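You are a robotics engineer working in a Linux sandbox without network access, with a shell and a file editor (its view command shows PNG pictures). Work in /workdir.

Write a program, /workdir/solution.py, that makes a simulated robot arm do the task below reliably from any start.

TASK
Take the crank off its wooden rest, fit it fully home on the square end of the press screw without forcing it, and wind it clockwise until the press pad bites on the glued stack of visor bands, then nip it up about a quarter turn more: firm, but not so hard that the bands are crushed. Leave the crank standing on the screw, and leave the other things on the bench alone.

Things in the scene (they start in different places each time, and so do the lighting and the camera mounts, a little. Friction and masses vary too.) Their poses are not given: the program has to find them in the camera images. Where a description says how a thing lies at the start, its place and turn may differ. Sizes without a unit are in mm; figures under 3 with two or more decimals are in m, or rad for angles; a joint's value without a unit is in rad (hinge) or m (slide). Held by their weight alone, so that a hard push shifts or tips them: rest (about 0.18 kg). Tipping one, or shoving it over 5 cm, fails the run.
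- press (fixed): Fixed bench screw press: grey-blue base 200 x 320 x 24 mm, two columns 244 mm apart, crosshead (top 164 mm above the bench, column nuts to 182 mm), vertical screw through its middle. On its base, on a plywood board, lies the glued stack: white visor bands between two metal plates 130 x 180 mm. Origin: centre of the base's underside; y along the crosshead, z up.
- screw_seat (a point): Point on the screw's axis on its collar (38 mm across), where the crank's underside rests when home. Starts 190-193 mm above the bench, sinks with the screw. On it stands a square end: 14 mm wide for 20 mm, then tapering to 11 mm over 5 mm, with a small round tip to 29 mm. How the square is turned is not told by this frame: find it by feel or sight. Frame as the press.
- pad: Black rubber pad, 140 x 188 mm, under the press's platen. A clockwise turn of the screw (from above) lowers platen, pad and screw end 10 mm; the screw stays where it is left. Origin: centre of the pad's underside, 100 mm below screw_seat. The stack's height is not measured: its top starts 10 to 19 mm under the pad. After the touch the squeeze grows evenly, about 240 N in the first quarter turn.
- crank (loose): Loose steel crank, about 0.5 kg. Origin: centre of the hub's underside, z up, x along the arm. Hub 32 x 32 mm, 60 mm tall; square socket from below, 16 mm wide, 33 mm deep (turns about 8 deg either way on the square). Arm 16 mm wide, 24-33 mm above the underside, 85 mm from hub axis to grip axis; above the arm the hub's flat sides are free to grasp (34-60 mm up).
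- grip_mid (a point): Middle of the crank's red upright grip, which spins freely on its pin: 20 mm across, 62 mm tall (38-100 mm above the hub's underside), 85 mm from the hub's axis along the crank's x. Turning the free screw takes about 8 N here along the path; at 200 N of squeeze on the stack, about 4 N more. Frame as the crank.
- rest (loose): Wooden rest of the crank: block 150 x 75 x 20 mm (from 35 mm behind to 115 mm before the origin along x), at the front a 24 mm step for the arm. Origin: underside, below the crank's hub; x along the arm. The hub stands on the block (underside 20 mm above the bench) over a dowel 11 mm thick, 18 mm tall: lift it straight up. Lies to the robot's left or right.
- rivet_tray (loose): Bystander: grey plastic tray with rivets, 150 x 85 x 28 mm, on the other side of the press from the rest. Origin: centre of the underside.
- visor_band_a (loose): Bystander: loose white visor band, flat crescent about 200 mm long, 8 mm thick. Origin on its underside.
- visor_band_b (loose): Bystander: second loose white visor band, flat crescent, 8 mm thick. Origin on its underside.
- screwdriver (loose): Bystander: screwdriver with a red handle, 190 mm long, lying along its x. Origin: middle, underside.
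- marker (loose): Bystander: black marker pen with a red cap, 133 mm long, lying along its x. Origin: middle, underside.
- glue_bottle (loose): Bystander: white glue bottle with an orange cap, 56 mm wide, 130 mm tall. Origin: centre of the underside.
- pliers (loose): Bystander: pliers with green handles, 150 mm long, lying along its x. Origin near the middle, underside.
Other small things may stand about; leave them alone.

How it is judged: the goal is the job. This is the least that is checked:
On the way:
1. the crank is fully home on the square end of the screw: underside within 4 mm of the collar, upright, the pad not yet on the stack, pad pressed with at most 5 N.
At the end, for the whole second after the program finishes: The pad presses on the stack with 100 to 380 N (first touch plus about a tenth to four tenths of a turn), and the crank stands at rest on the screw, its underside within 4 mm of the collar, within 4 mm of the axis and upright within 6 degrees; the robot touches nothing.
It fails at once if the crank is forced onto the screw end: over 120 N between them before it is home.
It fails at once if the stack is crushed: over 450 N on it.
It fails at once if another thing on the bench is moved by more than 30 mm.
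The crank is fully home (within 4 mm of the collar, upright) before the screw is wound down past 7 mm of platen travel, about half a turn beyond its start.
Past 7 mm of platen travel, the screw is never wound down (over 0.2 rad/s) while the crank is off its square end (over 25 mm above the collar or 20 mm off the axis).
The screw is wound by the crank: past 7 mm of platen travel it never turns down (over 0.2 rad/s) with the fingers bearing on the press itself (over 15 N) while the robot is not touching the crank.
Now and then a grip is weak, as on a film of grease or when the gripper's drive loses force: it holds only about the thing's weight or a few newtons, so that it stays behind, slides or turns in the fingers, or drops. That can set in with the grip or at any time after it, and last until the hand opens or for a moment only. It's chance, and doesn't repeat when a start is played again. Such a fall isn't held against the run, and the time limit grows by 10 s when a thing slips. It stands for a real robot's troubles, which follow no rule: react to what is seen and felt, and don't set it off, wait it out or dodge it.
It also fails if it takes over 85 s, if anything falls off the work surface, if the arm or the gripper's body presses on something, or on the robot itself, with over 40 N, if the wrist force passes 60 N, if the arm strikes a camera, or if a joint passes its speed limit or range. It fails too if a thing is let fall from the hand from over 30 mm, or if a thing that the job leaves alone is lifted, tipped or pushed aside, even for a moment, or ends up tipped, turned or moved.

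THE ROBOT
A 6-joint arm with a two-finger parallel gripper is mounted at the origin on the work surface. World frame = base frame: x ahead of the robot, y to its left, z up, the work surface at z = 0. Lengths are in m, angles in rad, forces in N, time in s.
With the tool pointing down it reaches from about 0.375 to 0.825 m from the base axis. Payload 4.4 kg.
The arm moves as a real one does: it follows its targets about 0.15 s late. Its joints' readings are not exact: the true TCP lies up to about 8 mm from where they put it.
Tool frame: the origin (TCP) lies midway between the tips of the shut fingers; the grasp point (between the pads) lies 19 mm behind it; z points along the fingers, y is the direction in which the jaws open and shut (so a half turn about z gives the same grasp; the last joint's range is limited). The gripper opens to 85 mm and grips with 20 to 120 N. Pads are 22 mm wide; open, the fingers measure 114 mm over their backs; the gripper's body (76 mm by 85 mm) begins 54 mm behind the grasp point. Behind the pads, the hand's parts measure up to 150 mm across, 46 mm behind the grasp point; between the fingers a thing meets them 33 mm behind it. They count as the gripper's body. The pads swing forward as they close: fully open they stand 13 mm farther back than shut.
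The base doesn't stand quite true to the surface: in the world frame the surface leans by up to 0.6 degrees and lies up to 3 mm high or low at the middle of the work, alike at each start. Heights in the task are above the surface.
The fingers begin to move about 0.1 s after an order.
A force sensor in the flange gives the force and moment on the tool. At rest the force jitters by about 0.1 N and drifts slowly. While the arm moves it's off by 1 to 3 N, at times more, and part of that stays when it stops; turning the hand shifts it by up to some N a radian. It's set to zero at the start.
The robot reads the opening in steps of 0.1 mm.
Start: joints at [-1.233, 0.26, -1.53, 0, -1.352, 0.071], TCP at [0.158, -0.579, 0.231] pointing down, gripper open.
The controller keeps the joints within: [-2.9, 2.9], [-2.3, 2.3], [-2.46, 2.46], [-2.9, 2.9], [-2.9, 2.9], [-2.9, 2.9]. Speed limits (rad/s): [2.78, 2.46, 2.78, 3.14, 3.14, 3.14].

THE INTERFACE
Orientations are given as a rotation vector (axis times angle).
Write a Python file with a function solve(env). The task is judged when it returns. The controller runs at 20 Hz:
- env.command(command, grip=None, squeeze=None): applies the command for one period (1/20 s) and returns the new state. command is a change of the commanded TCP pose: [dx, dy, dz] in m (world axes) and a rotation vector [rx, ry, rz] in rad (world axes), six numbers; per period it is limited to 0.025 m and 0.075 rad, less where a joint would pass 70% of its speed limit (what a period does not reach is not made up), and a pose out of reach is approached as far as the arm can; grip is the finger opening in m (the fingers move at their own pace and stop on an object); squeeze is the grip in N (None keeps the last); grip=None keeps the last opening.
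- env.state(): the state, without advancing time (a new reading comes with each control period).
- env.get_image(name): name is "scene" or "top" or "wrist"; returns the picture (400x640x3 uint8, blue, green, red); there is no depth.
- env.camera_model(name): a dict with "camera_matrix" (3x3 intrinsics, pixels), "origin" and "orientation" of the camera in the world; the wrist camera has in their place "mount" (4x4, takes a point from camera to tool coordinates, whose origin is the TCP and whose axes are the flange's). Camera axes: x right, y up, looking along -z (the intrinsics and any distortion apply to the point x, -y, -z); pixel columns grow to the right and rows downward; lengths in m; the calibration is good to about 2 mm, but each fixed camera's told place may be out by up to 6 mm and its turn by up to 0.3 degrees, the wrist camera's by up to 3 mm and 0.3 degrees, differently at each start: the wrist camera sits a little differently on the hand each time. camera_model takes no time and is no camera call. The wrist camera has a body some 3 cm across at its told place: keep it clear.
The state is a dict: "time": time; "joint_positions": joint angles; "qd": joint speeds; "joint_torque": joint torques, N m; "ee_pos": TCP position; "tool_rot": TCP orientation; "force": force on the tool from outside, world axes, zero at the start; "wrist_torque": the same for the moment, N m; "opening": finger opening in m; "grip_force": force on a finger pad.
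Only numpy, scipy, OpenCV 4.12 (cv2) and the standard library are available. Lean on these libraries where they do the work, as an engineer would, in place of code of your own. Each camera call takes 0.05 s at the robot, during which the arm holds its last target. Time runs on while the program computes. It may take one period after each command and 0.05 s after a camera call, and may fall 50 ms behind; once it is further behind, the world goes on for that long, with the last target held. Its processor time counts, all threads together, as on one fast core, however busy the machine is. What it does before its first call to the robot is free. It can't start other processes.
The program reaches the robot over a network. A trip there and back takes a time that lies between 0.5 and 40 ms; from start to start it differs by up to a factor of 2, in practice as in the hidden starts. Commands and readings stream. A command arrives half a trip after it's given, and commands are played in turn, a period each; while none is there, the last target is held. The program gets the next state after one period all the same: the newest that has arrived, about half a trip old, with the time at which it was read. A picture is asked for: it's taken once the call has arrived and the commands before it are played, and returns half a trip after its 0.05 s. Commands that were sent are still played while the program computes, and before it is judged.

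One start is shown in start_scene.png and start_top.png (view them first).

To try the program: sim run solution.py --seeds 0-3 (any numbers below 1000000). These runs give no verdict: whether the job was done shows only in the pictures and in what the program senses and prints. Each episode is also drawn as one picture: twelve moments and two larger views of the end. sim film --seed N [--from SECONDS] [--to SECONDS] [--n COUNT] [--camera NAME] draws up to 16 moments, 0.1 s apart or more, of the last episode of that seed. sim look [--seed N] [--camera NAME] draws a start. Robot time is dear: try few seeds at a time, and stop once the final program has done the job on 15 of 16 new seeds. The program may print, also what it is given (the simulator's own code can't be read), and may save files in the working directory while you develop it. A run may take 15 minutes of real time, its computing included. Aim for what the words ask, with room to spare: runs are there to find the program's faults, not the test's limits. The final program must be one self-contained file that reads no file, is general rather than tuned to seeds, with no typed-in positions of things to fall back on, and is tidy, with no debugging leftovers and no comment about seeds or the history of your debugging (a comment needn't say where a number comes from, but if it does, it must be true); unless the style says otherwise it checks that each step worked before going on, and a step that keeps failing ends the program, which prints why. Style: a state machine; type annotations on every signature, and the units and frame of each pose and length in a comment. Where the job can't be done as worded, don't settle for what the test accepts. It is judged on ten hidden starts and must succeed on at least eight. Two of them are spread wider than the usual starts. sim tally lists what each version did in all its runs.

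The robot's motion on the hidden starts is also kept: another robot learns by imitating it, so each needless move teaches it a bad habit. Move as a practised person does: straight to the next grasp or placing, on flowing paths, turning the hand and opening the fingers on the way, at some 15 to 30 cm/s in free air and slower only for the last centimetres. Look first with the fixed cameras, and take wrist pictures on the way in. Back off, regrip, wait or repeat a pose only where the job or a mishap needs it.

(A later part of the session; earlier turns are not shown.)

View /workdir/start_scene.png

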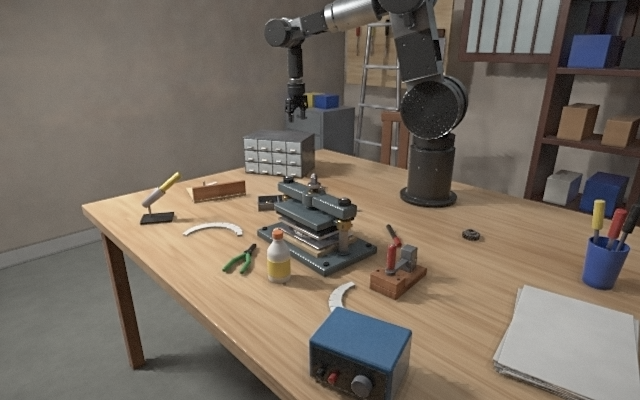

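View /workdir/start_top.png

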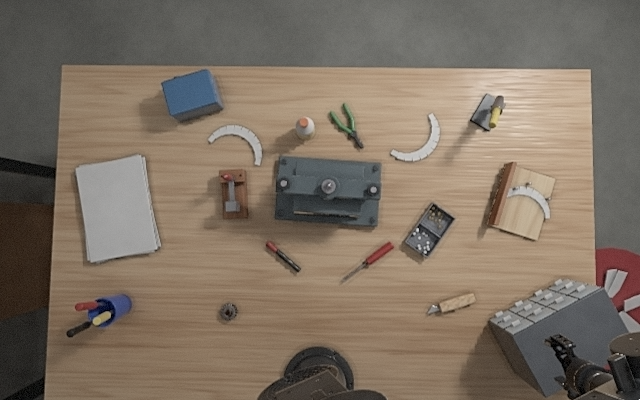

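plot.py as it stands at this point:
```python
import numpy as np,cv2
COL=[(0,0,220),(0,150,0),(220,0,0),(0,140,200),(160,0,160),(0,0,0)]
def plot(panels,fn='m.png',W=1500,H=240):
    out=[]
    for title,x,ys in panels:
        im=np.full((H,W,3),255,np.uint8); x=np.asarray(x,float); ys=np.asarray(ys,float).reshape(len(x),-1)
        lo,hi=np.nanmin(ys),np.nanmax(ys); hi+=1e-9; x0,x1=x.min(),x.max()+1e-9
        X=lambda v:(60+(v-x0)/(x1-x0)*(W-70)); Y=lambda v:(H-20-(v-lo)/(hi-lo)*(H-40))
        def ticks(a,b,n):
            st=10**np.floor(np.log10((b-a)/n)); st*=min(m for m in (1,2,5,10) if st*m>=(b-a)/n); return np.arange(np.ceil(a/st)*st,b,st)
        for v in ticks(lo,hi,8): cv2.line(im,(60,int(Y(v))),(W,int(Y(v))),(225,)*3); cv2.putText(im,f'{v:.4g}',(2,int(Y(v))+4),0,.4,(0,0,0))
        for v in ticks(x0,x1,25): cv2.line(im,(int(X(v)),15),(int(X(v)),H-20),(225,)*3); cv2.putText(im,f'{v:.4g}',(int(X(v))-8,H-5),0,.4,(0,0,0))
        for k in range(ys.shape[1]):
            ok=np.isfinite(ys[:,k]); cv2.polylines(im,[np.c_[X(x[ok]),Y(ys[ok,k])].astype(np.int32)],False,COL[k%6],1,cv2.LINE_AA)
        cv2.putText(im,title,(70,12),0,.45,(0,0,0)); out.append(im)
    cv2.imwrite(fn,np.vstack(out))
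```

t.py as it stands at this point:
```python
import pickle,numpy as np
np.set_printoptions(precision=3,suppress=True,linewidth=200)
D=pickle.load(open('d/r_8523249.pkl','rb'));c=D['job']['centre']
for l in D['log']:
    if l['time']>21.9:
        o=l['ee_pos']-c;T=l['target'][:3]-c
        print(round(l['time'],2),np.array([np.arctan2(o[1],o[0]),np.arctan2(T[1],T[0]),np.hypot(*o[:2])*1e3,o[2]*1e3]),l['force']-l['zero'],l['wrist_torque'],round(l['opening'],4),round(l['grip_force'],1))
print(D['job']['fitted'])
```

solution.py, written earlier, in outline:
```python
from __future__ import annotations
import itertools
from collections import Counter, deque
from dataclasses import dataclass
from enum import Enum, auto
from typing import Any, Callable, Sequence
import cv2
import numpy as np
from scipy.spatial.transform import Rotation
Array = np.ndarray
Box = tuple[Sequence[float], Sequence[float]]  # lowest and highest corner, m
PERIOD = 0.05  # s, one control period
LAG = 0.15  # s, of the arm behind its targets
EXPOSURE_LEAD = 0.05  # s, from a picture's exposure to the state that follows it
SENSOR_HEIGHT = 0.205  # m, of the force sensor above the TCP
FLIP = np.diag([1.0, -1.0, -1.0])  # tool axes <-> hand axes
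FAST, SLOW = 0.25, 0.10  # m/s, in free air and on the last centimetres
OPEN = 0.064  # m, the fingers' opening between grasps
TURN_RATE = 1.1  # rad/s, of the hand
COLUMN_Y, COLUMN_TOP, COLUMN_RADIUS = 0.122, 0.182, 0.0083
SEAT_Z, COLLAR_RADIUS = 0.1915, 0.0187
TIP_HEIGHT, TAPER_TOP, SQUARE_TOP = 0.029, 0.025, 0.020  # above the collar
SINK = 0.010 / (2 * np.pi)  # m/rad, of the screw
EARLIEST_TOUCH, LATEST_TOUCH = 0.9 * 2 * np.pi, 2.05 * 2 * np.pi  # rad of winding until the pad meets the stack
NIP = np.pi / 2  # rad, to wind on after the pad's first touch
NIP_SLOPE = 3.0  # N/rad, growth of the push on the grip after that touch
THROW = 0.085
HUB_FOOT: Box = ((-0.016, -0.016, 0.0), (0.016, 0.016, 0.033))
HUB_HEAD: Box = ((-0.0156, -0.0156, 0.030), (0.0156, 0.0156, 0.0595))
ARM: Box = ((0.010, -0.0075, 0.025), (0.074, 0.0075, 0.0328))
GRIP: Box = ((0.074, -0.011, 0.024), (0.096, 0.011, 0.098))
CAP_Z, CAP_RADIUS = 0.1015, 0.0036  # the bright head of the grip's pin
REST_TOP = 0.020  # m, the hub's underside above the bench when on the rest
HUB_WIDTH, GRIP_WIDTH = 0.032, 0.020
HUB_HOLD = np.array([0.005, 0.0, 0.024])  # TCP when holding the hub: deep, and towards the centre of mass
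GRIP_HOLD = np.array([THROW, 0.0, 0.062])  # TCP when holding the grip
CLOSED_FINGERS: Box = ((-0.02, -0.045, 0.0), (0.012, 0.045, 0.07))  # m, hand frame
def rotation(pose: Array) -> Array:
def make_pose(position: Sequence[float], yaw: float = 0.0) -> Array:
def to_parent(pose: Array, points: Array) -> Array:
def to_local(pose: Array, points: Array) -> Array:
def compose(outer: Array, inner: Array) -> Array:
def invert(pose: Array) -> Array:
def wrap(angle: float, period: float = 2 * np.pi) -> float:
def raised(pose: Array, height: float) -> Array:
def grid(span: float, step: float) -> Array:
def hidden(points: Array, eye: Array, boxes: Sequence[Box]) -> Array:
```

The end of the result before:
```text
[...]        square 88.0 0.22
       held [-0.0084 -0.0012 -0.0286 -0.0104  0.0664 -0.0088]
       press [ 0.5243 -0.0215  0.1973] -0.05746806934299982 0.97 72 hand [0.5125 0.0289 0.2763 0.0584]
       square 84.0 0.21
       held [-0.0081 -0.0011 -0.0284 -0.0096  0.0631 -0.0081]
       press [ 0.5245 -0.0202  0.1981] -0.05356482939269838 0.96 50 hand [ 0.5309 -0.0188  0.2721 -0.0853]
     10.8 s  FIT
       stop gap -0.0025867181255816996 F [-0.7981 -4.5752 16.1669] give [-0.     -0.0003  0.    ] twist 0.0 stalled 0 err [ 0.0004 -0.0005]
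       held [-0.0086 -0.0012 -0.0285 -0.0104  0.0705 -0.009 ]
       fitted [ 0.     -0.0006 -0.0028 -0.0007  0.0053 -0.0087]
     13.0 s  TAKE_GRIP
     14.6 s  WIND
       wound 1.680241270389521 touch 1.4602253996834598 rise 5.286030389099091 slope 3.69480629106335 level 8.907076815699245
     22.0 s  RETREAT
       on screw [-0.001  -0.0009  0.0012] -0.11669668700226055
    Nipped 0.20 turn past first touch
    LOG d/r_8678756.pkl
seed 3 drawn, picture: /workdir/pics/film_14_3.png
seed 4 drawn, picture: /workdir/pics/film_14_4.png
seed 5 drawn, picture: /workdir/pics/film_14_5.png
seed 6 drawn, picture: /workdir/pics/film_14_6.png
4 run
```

```bash
cd /workdir; cat > knee.py <<'E'
import pickle,glob,sys,numpy as np
from plot import plot
pan=[]
for fn in sys.argv[1:]:
    D=pickle.load(open(fn,'rb')); L=D['log']; c=D['job']['centre']
    L=[l for l in L if l['opening']<.023 and l['grip_force']>5]
    g=lambda k:np.array([l[k] for l in L]);P=g('ee_pos')-c;F=g('force')-g('zero');M=g('wrist_torque');M=M-M[0]
    b=np.unwrap(np.arctan2(P[:,1],P[:,0]));th=(b[0]-b)/2/np.pi;r=np.c_[np.cos(b),np.sin(b)];tn=np.c_[-r[:,1],r[:,0]]
    m=th>.06;Ft=(F[:,:2]*tn).sum(1);Mr=(M[:,:2]*r).sum(1)/.225
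    pan.append((fn+' Ft, Mr/L, Mr/L minus previous turn+9',th[m],np.c_[Ft,Mr,np.where(th>1.06,Mr-np.interp(th-1,th,Mr)+9,np.nan)][m]))
plot(pan,'m2.png',H=280 if len(pan)<6 else 200,W=1800)
E
python3 knee.py d/r_8523249.pkl d/r_8673207.pkl d/r_8674707.pkl d/r_8678756.pkl d/r_7676722.pkl
cat > lib.py <<'E'
import pickle,cv2,numpy as np
from solution import *
np.set_printoptions(precision=4,suppress=True,linewidth=220)
def hand_of(s):
    return np.r_[s['ee_pos'],Rotation.from_matrix(Rotation.from_rotvec(s['tool_rot']).as_matrix()@FLIP).as_euler('ZYX')]
def view_of(p):
    n,im,a,b,m=p[:5];share=np.clip(1-.05/max(b['time']-a['time'],1e-3),0,1);hand=hand_of(a)+share*(hand_of(b)-hand_of(a))
    if 'mount' in m:
        mo=FLIP@np.asarray(m['mount'])[:3];ax,eye=rotation(hand)@mo[:,:3],to_parent(hand,mo[:,3])
    else: ax,eye=Rotation.from_rotvec(m['orientation']).as_matrix(),np.asarray(m['origin'])
    return View(View.develop(im),np.asarray(m['camera_matrix']),ax,eye),hand
def overlay(im,view,outline,pose,k=3):
    o=cv2.resize(im,None,fx=k,fy=k,interpolation=cv2.INTER_CUBIC)
    for a in view.project(to_parent(pose,outline[:,:3])): cv2.circle(o,tuple(np.round((a+.5)*k-.5).astype(int)),1,(0,255,0),-1)
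    return o
E
cat > t.py <<'E'
from lib import *
c=[];d=[]
for fn in ['d/r_8523249.pkl','d/r_8673207.pkl','d/r_8674707.pkl','d/r_8678756.pkl']:
    P=pickle.load(open(fn,'rb'))['pics']
    v,h=view_of(P[2]);q=P[3][6];c.append(overlay(P[2][1],v,crank_outline(to_local(q,v.eye)),q)[200:900,840:1320])
    v,h=view_of(P[3]);v=v.seen_from(h);q=P[4][7];d.append(overlay(P[3][1],v,crank_outline(to_local(q,v.eye)),q)[180:1050,860:1340])
cv2.imwrite('m.png',np.vstack([np.hstack(c),np.hstack(d)]))
E
python3 t.py
```

View /workdir/m2.png

View /workdir/m.png

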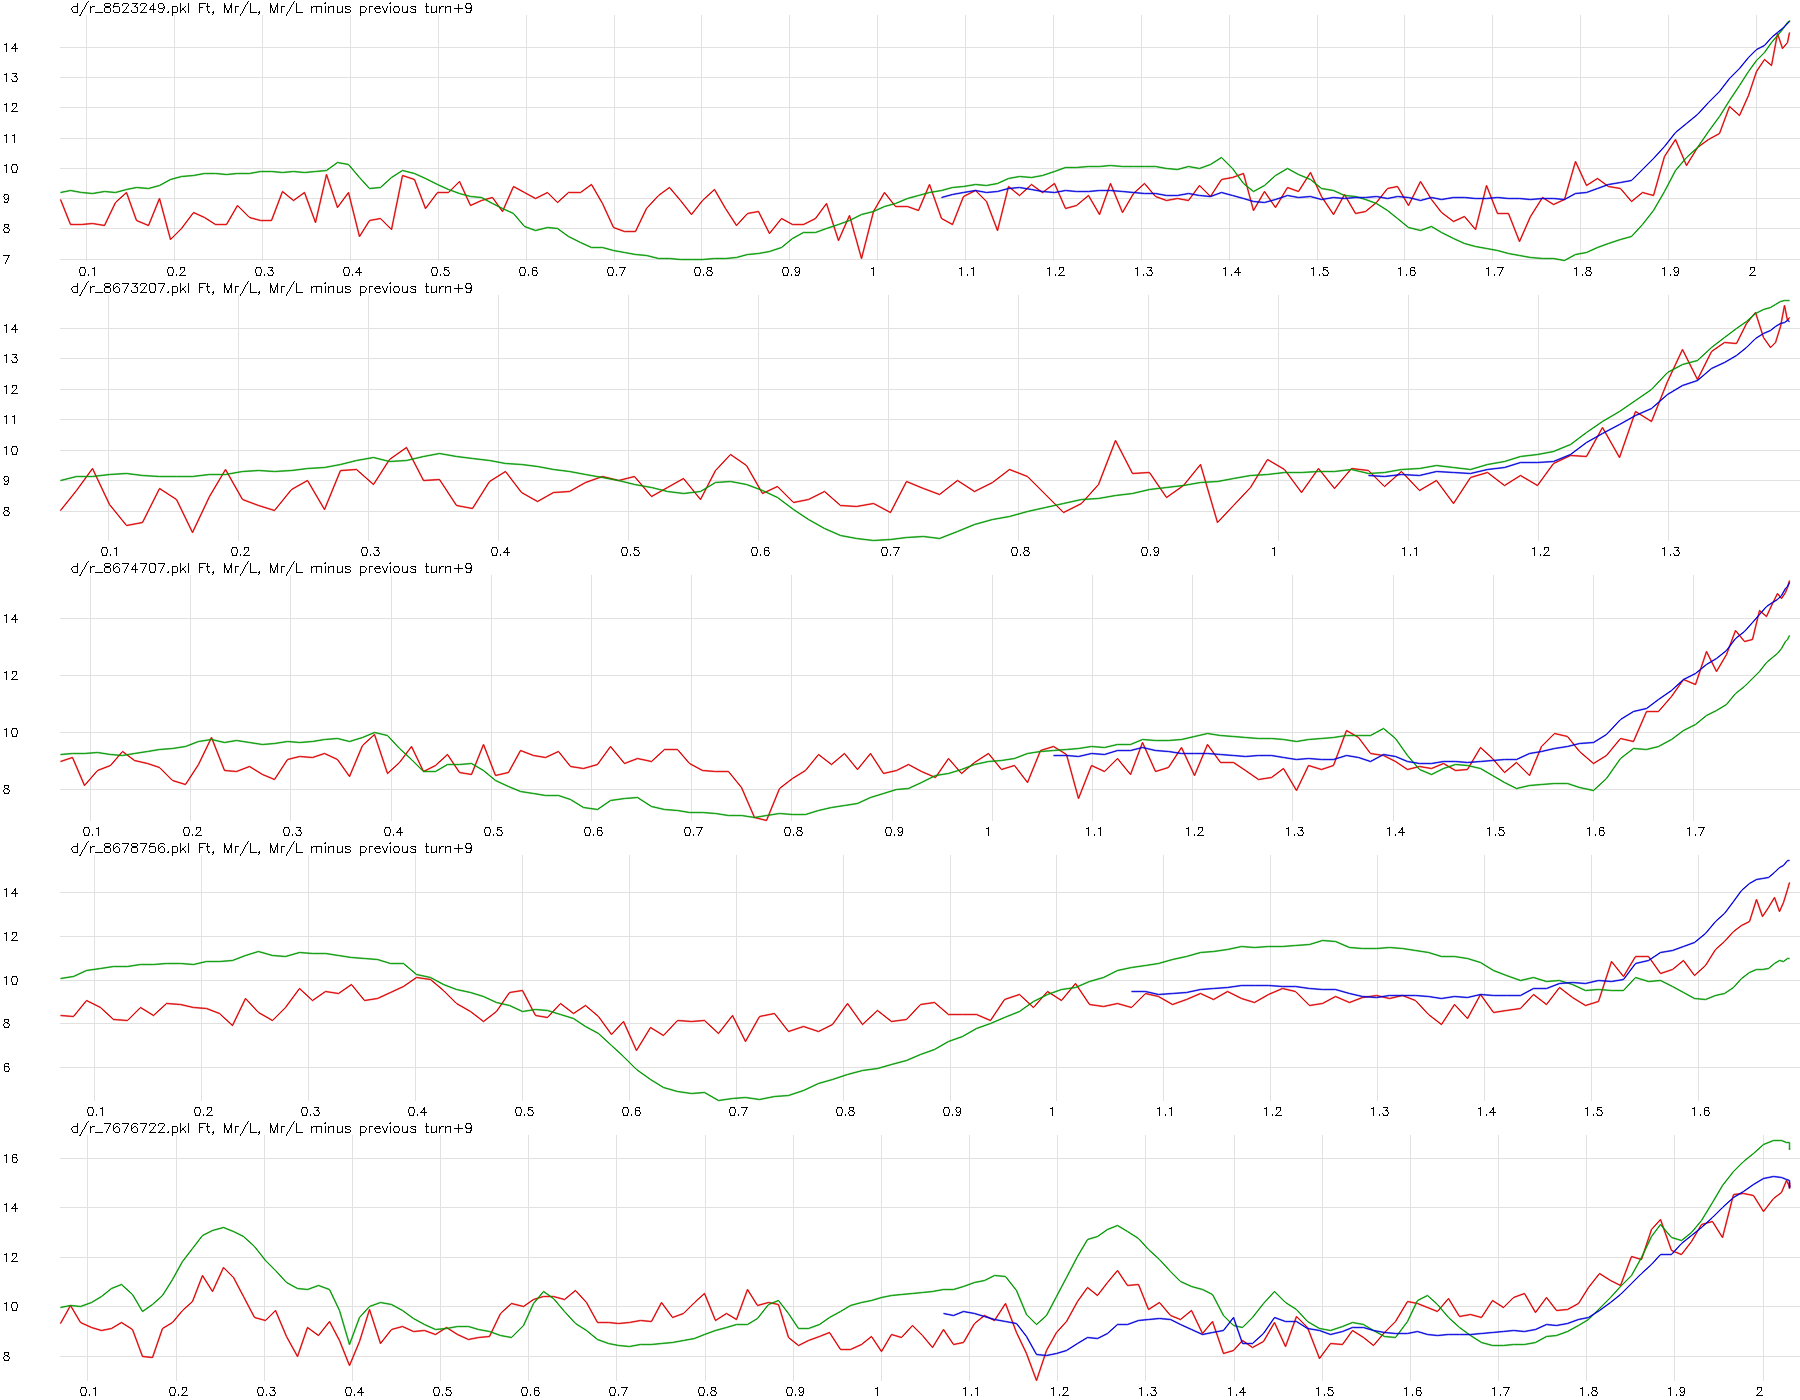

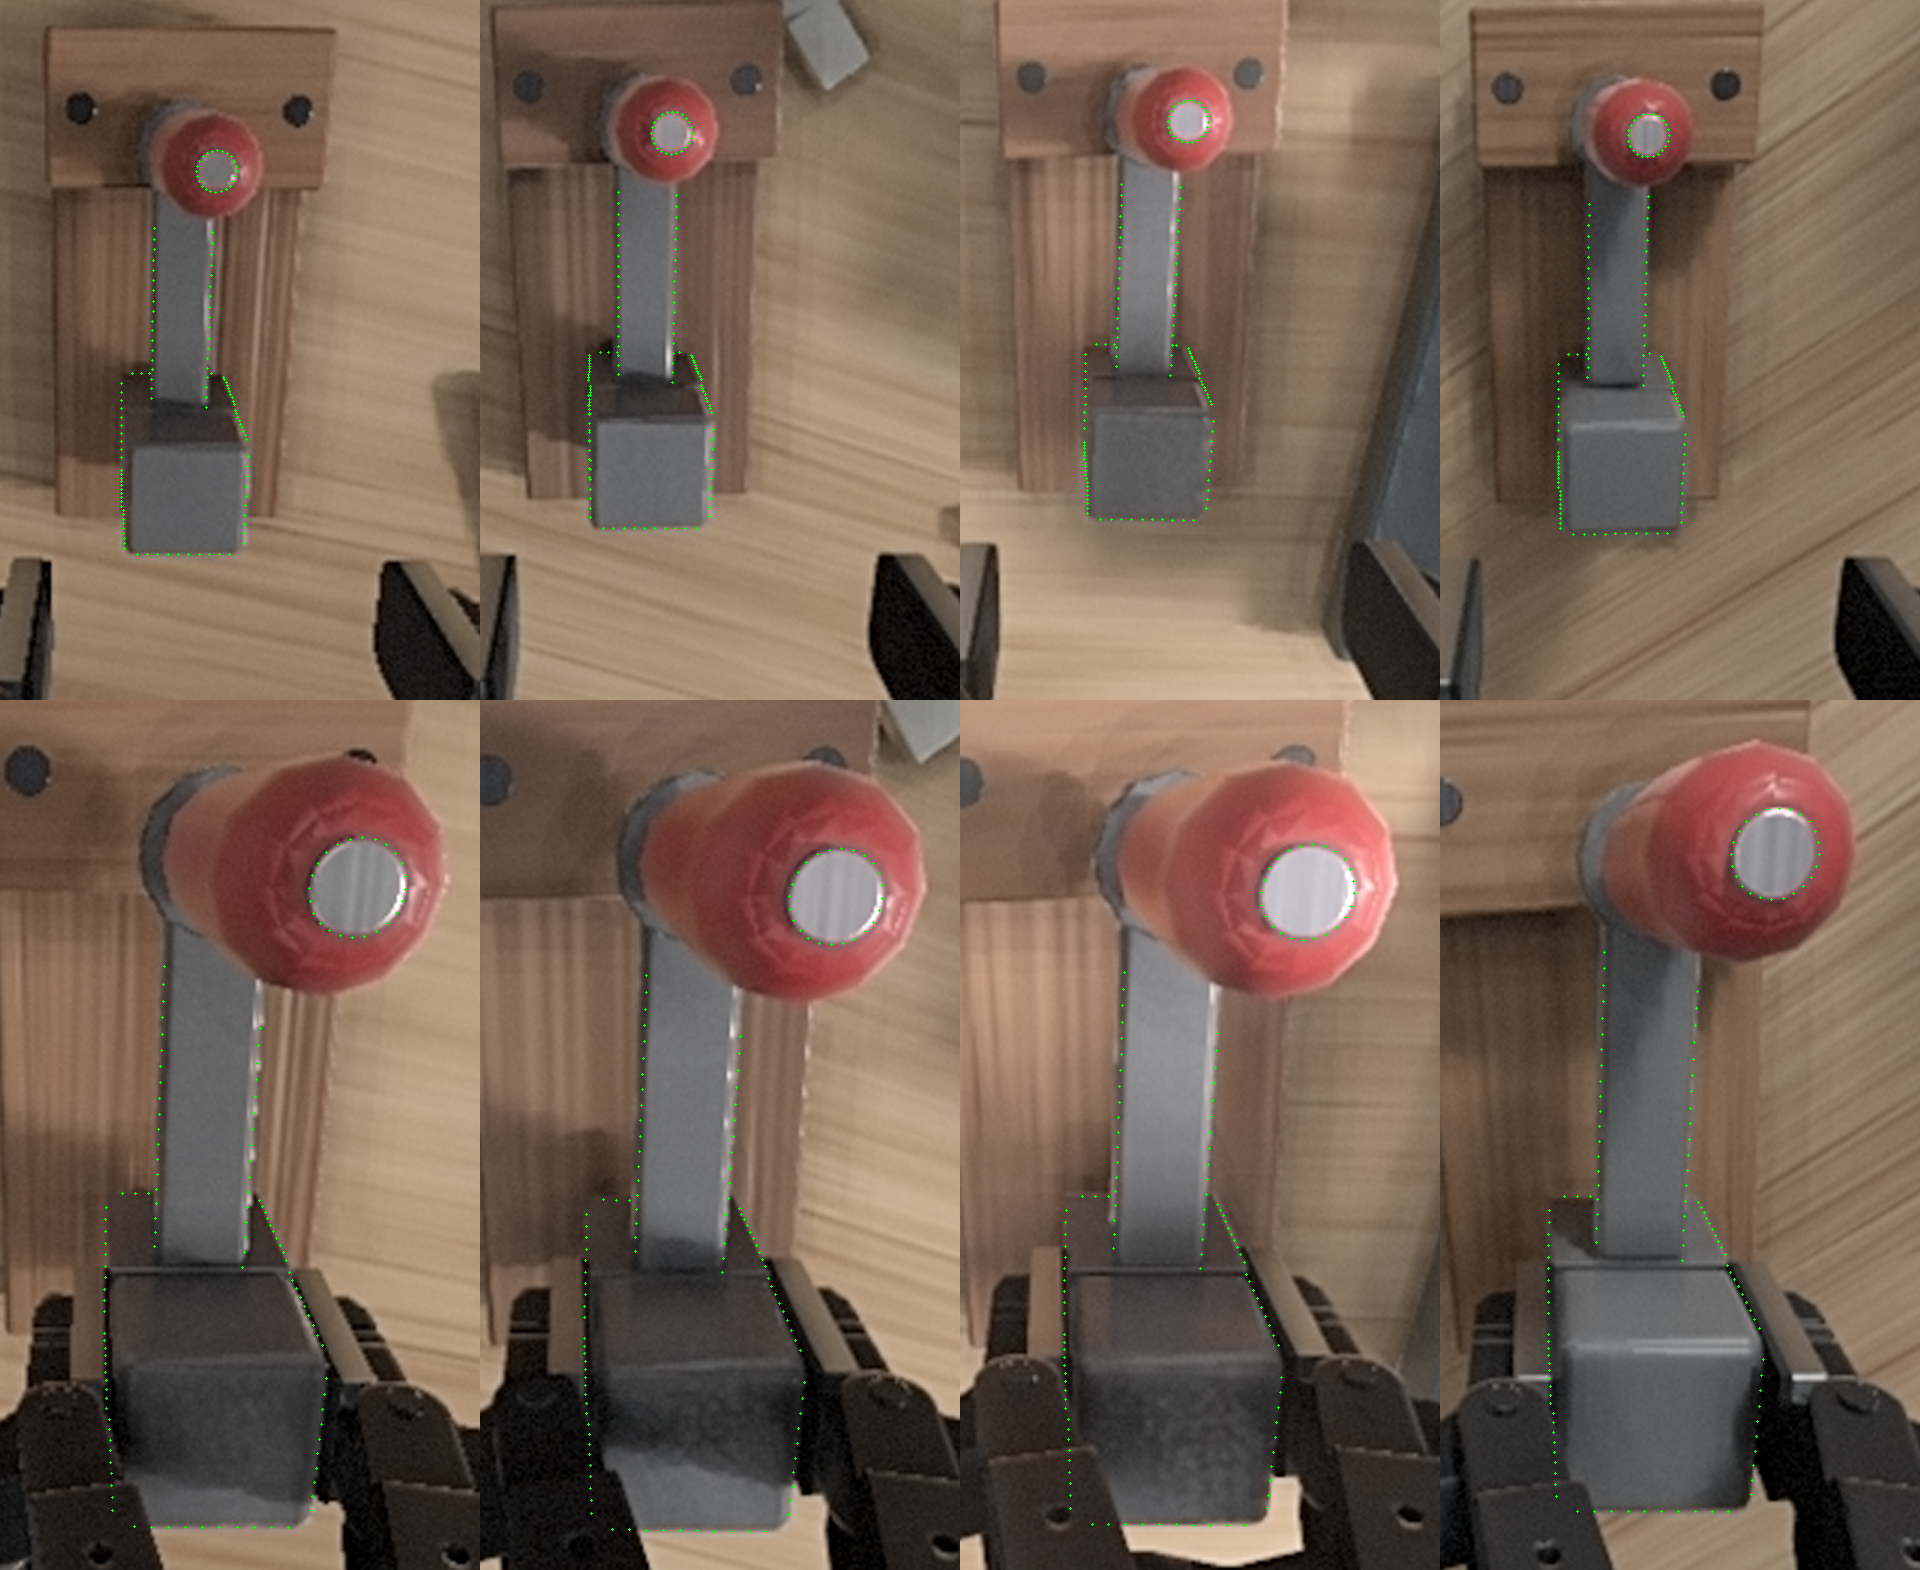

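```bash
cd /workdir; cat > t.py <<'E'
from lib import *
np.set_printoptions(precision=2)
for fn,a,b in(('d/r_8678756.pkl',6.6,7.75),('d/r_8673207.pkl',6.1,7.2)):
    D=pickle.load(open(fn,'rb'));L=[l for l in D['log'] if a<l['time']<b];h0=hand_of(L[0]);R=rotation(h0)
    print([ (round(p[3]['time']-p[2]['time'],3)) for p in D['pics']])
    for l in L: print(round(l['time'],2),1e3*(l['ee_pos']-h0[:3])@R,1e3*(hand_of(l)[3:]-h0[3:]),(l['force']-L[0]['force'])@R,(l['wrist_torque']-L[0]['wrist_torque'])@R,round(l['opening']*1e3,1),round(l['grip_force'],1),l['squeeze'])
E
python3 t.py
```

```text
[0.067, 0.083, 0.075, 0.075, 0.075, 0.083, 0.083, 0.075, 0.075, 0.075, 0.075]
6.62 [0. 0. 0.] [0. 0. 0.] [0. 0. 0.] [0. 0. 0.] 42.0 0.0 20.0
6.67 [ 0.01  0.17 -0.16] [ 0.01 -0.05  0.59] [-0.35  0.18  0.16] [-0.01  0.02 -0.01] 42.0 0.0 20.0
6.72 [ 0.03  0.32 -0.2 ] [ 0.   -0.09  1.05] [ 0.04  0.34 -0.16] [-0.01  0.   -0.01] 39.6 0.0 20.0
6.78 [ 0.02  0.42 -0.21] [-0.   -0.1   1.33] [0.02 0.48 0.11] [-0.02  0.01 -0.01] 34.6 0.0 20.0
6.83 [ 0.03  0.44 -0.22] [-0.44 -0.11  1.42] [-0.48 -1.91  1.46] [-0.32  0.08  0.  ] 32.4 0.7 20.0
6.88 [ 0.04  0.49 -0.17] [-0.75 -0.14  1.55] [-0.77  0.29 10.61] [0.26 0.14 0.01] 31.7 20.7 20.0
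6.92 [ 0.04  0.51 -0.14] [-0.75 -0.15  1.58] [-2.41 -1.05 21.43] [-0.02  0.38  0.  ] 31.5 42.1 40.0
6.97 [ 0.05  0.54 -0.1 ] [-0.74 -0.16  1.62] [-3.5  -2.81 27.92] [-0.41  0.54 -0.  ] 31.3 58.9 60.0
7.03 [ 0.04  0.54 -0.07] [-0.75 -0.15  1.6 ] [-4.41 -4.86 35.51] [-0.84  0.72 -0.02] 31.1 77.3 80.0
7.08 [ 0.04  0.45 -0.23] [-0.76 -0.13  1.45] [-0.41  1.63  6.24] [ 0.58  0.04 -0.01] 31.0 80.5 80.0
7.12 [ 0.03  0.46 -0.21] [-0.79 -0.12  1.48] [0.07 0.96 1.92] [ 0.23  0.01 -0.01] 31.0 79.7 80.0
7.17 [ 0.04  0.47 -0.21] [-0.77 -0.13  1.48] [-0.21  0.6   2.41] [ 0.22  0.05 -0.01] 31.0 79.7 80.0
7.22 [ 0.04  0.47 -0.22] [-0.79 -0.12  1.48] [-0.37  0.92  2.1 ] [ 0.22  0.03 -0.  ] 31.0 79.7 80.0
7.28 [-0.01 -0.13 -0.01] [-0.81  0.01 -0.01] [ 0.19  1.13 -4.64] [ 0.09  0.06 -0.01] 31.0 78.9 80.0
7.33 [-0.22 -2.46  1.07] [-0.81  0.54 -5.98] [-0.59  1.73 -4.92] [ 0.24  0.07 -0.01] 31.0 76.4 80.0
7.38 [-0.38 -4.51  3.44] [ -0.83   0.93 -10.73] [-0.04  0.47 -5.09] [ 0.07  0.03 -0.01] 31.1 65.4 80.0
7.42 [-0.53 -6.17  7.27] [ -0.84   1.21 -13.83] [-0.49  1.25 -4.97] [ 0.08  0.03 -0.01] 31.1 64.1 80.0
7.47 [-0.61 -7.19 12.95] [ -1.2    1.32 -15.35] [ 0.66 -0.16 -6.08] [ 0.02  0.03 -0.  ] 31.1 63.2 80.0
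7.6 [-0.36 -4.72 36.47] [-1.48  0.75 -9.11] [-0.22 -1.16 -4.45] [-0.06  0.04 -0.01] 30.9 85.4 80.0
7.7 [ 0.06 -0.39 56.47] [-1.52 -0.22  1.94] [-0.18  0.74 -2.54] [-0.01  0.06 -0.02] 30.9 85.4 80.0
[0.067, 0.075, 0.083, 0.083, 0.083, 0.075, 0.075, 0.075, 0.083, 0.083, 0.075]
6.12 [0. 0. 0.] [0. 0. 0.] [0. 0. 0.] [0. 0. 0.] 42.0 0.0 20.0
6.17 [ 0.17  0.08 -0.06] [-0.11 -0.58  0.24] [ 0.02 -0.1   0.44] [ 0. -0. -0.] 42.0 0.0 20.0
6.22 [ 0.29  0.14 -0.08] [-0.18 -0.95  0.39] [-0.15  0.04  0.21] [-0. -0.  0.] 39.6 0.0 20.0
6.28 [ 0.38  0.17 -0.08] [-0.23 -1.19  0.48] [-0.01 -0.31  0.11] [-0.    0.01  0.01] 34.6 0.0 20.0
6.33 [ 0.4   0.17 -0.09] [-0.3  -1.25  0.51] [ 0.09 -0.22  0.46] [-0.02  0.01  0.01] 32.4 0.1 20.0
6.38 [ 0.43  0.21 -0.05] [-0.28 -1.34  0.56] [-0.63  1.37 10.63] [0.41 0.06 0.02] 31.8 19.8 20.0
6.42 [ 0.44  0.21 -0.02] [-0.22 -1.34  0.52] [-2.68  0.5  21.08] [0.37 0.45 0.03] 31.6 42.3 40.0
6.47 [0.45 0.21 0.  ] [-0.21 -1.35  0.53] [-5.32  0.14 27.52] [0.32 0.88 0.03] 31.3 58.7 60.0
6.53 [0.47 0.21 0.02] [-0.23 -1.38  0.53] [-5.58  0.14 33.53] [0.29 0.98 0.03] 31.2 76.5 80.0
6.58 [0.48 0.22 0.04] [-0.2  -1.41  0.53] [-5.46  0.07 32.33] [0.27 1.   0.03] 31.2 76.6 80.0
6.62 [0.48 0.22 0.04] [-0.24 -1.41  0.55] [-5.76  0.09 32.26] [0.28 1.   0.03] 31.2 76.6 80.0
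6.67 [0.48 0.2  0.03] [-0.23 -1.41  0.53] [-5.71 -0.13 32.6 ] [0.28 1.   0.02] 31.2 76.6 80.0
6.72 [0.49 0.21 0.07] [-0.23 -1.48  0.57] [-4.26 -0.1  24.91] [0.2  0.82 0.03] 31.2 76.8 80.0
6.78 [0.19 0.1  0.36] [-0.31 -0.91  0.39] [ 0.35  0.22 -5.44] [ 0.01  0.   -0.  ] 31.1 79.4 80.0
6.83 [-1.38 -0.53  1.48] [-0.25  3.03 -1.21] [-0.11 -0.14 -6.37] [0.01 0.   0.01] 31.1 79.4 80.0
6.88 [-3.56 -1.41  3.71] [-0.29  8.24 -3.3 ] [ 0.27 -0.01 -6.42] [ 0.02 -0.07  0.01] 31.1 79.5 80.0
6.92 [-5.52 -2.19  7.33] [-0.29 12.29 -4.93] [ 0.51 -0.21 -6.24] [ 0.   -0.06 -0.  ] 31.1 79.5 80.0
6.97 [-6.91 -2.74 12.67] [-0.32 14.68 -5.88] [ 0.11 -0.25 -6.54] [-0.02  0.01  0.  ] 31.1 79.4 80.0
7.11 [-4.61 -1.82 37.23] [-0.29  8.59 -3.44] [ 0.36 -0.22 -4.93] [-0.02  0.08  0.  ] 31.1 79.4 80.0
7.16 [-1.95 -0.75 47.06] [-0.28  1.65 -0.64] [ 0.83  0.   -5.12] [ 0.06 -0.09  0.01] 31.1 79.4 80.0
```

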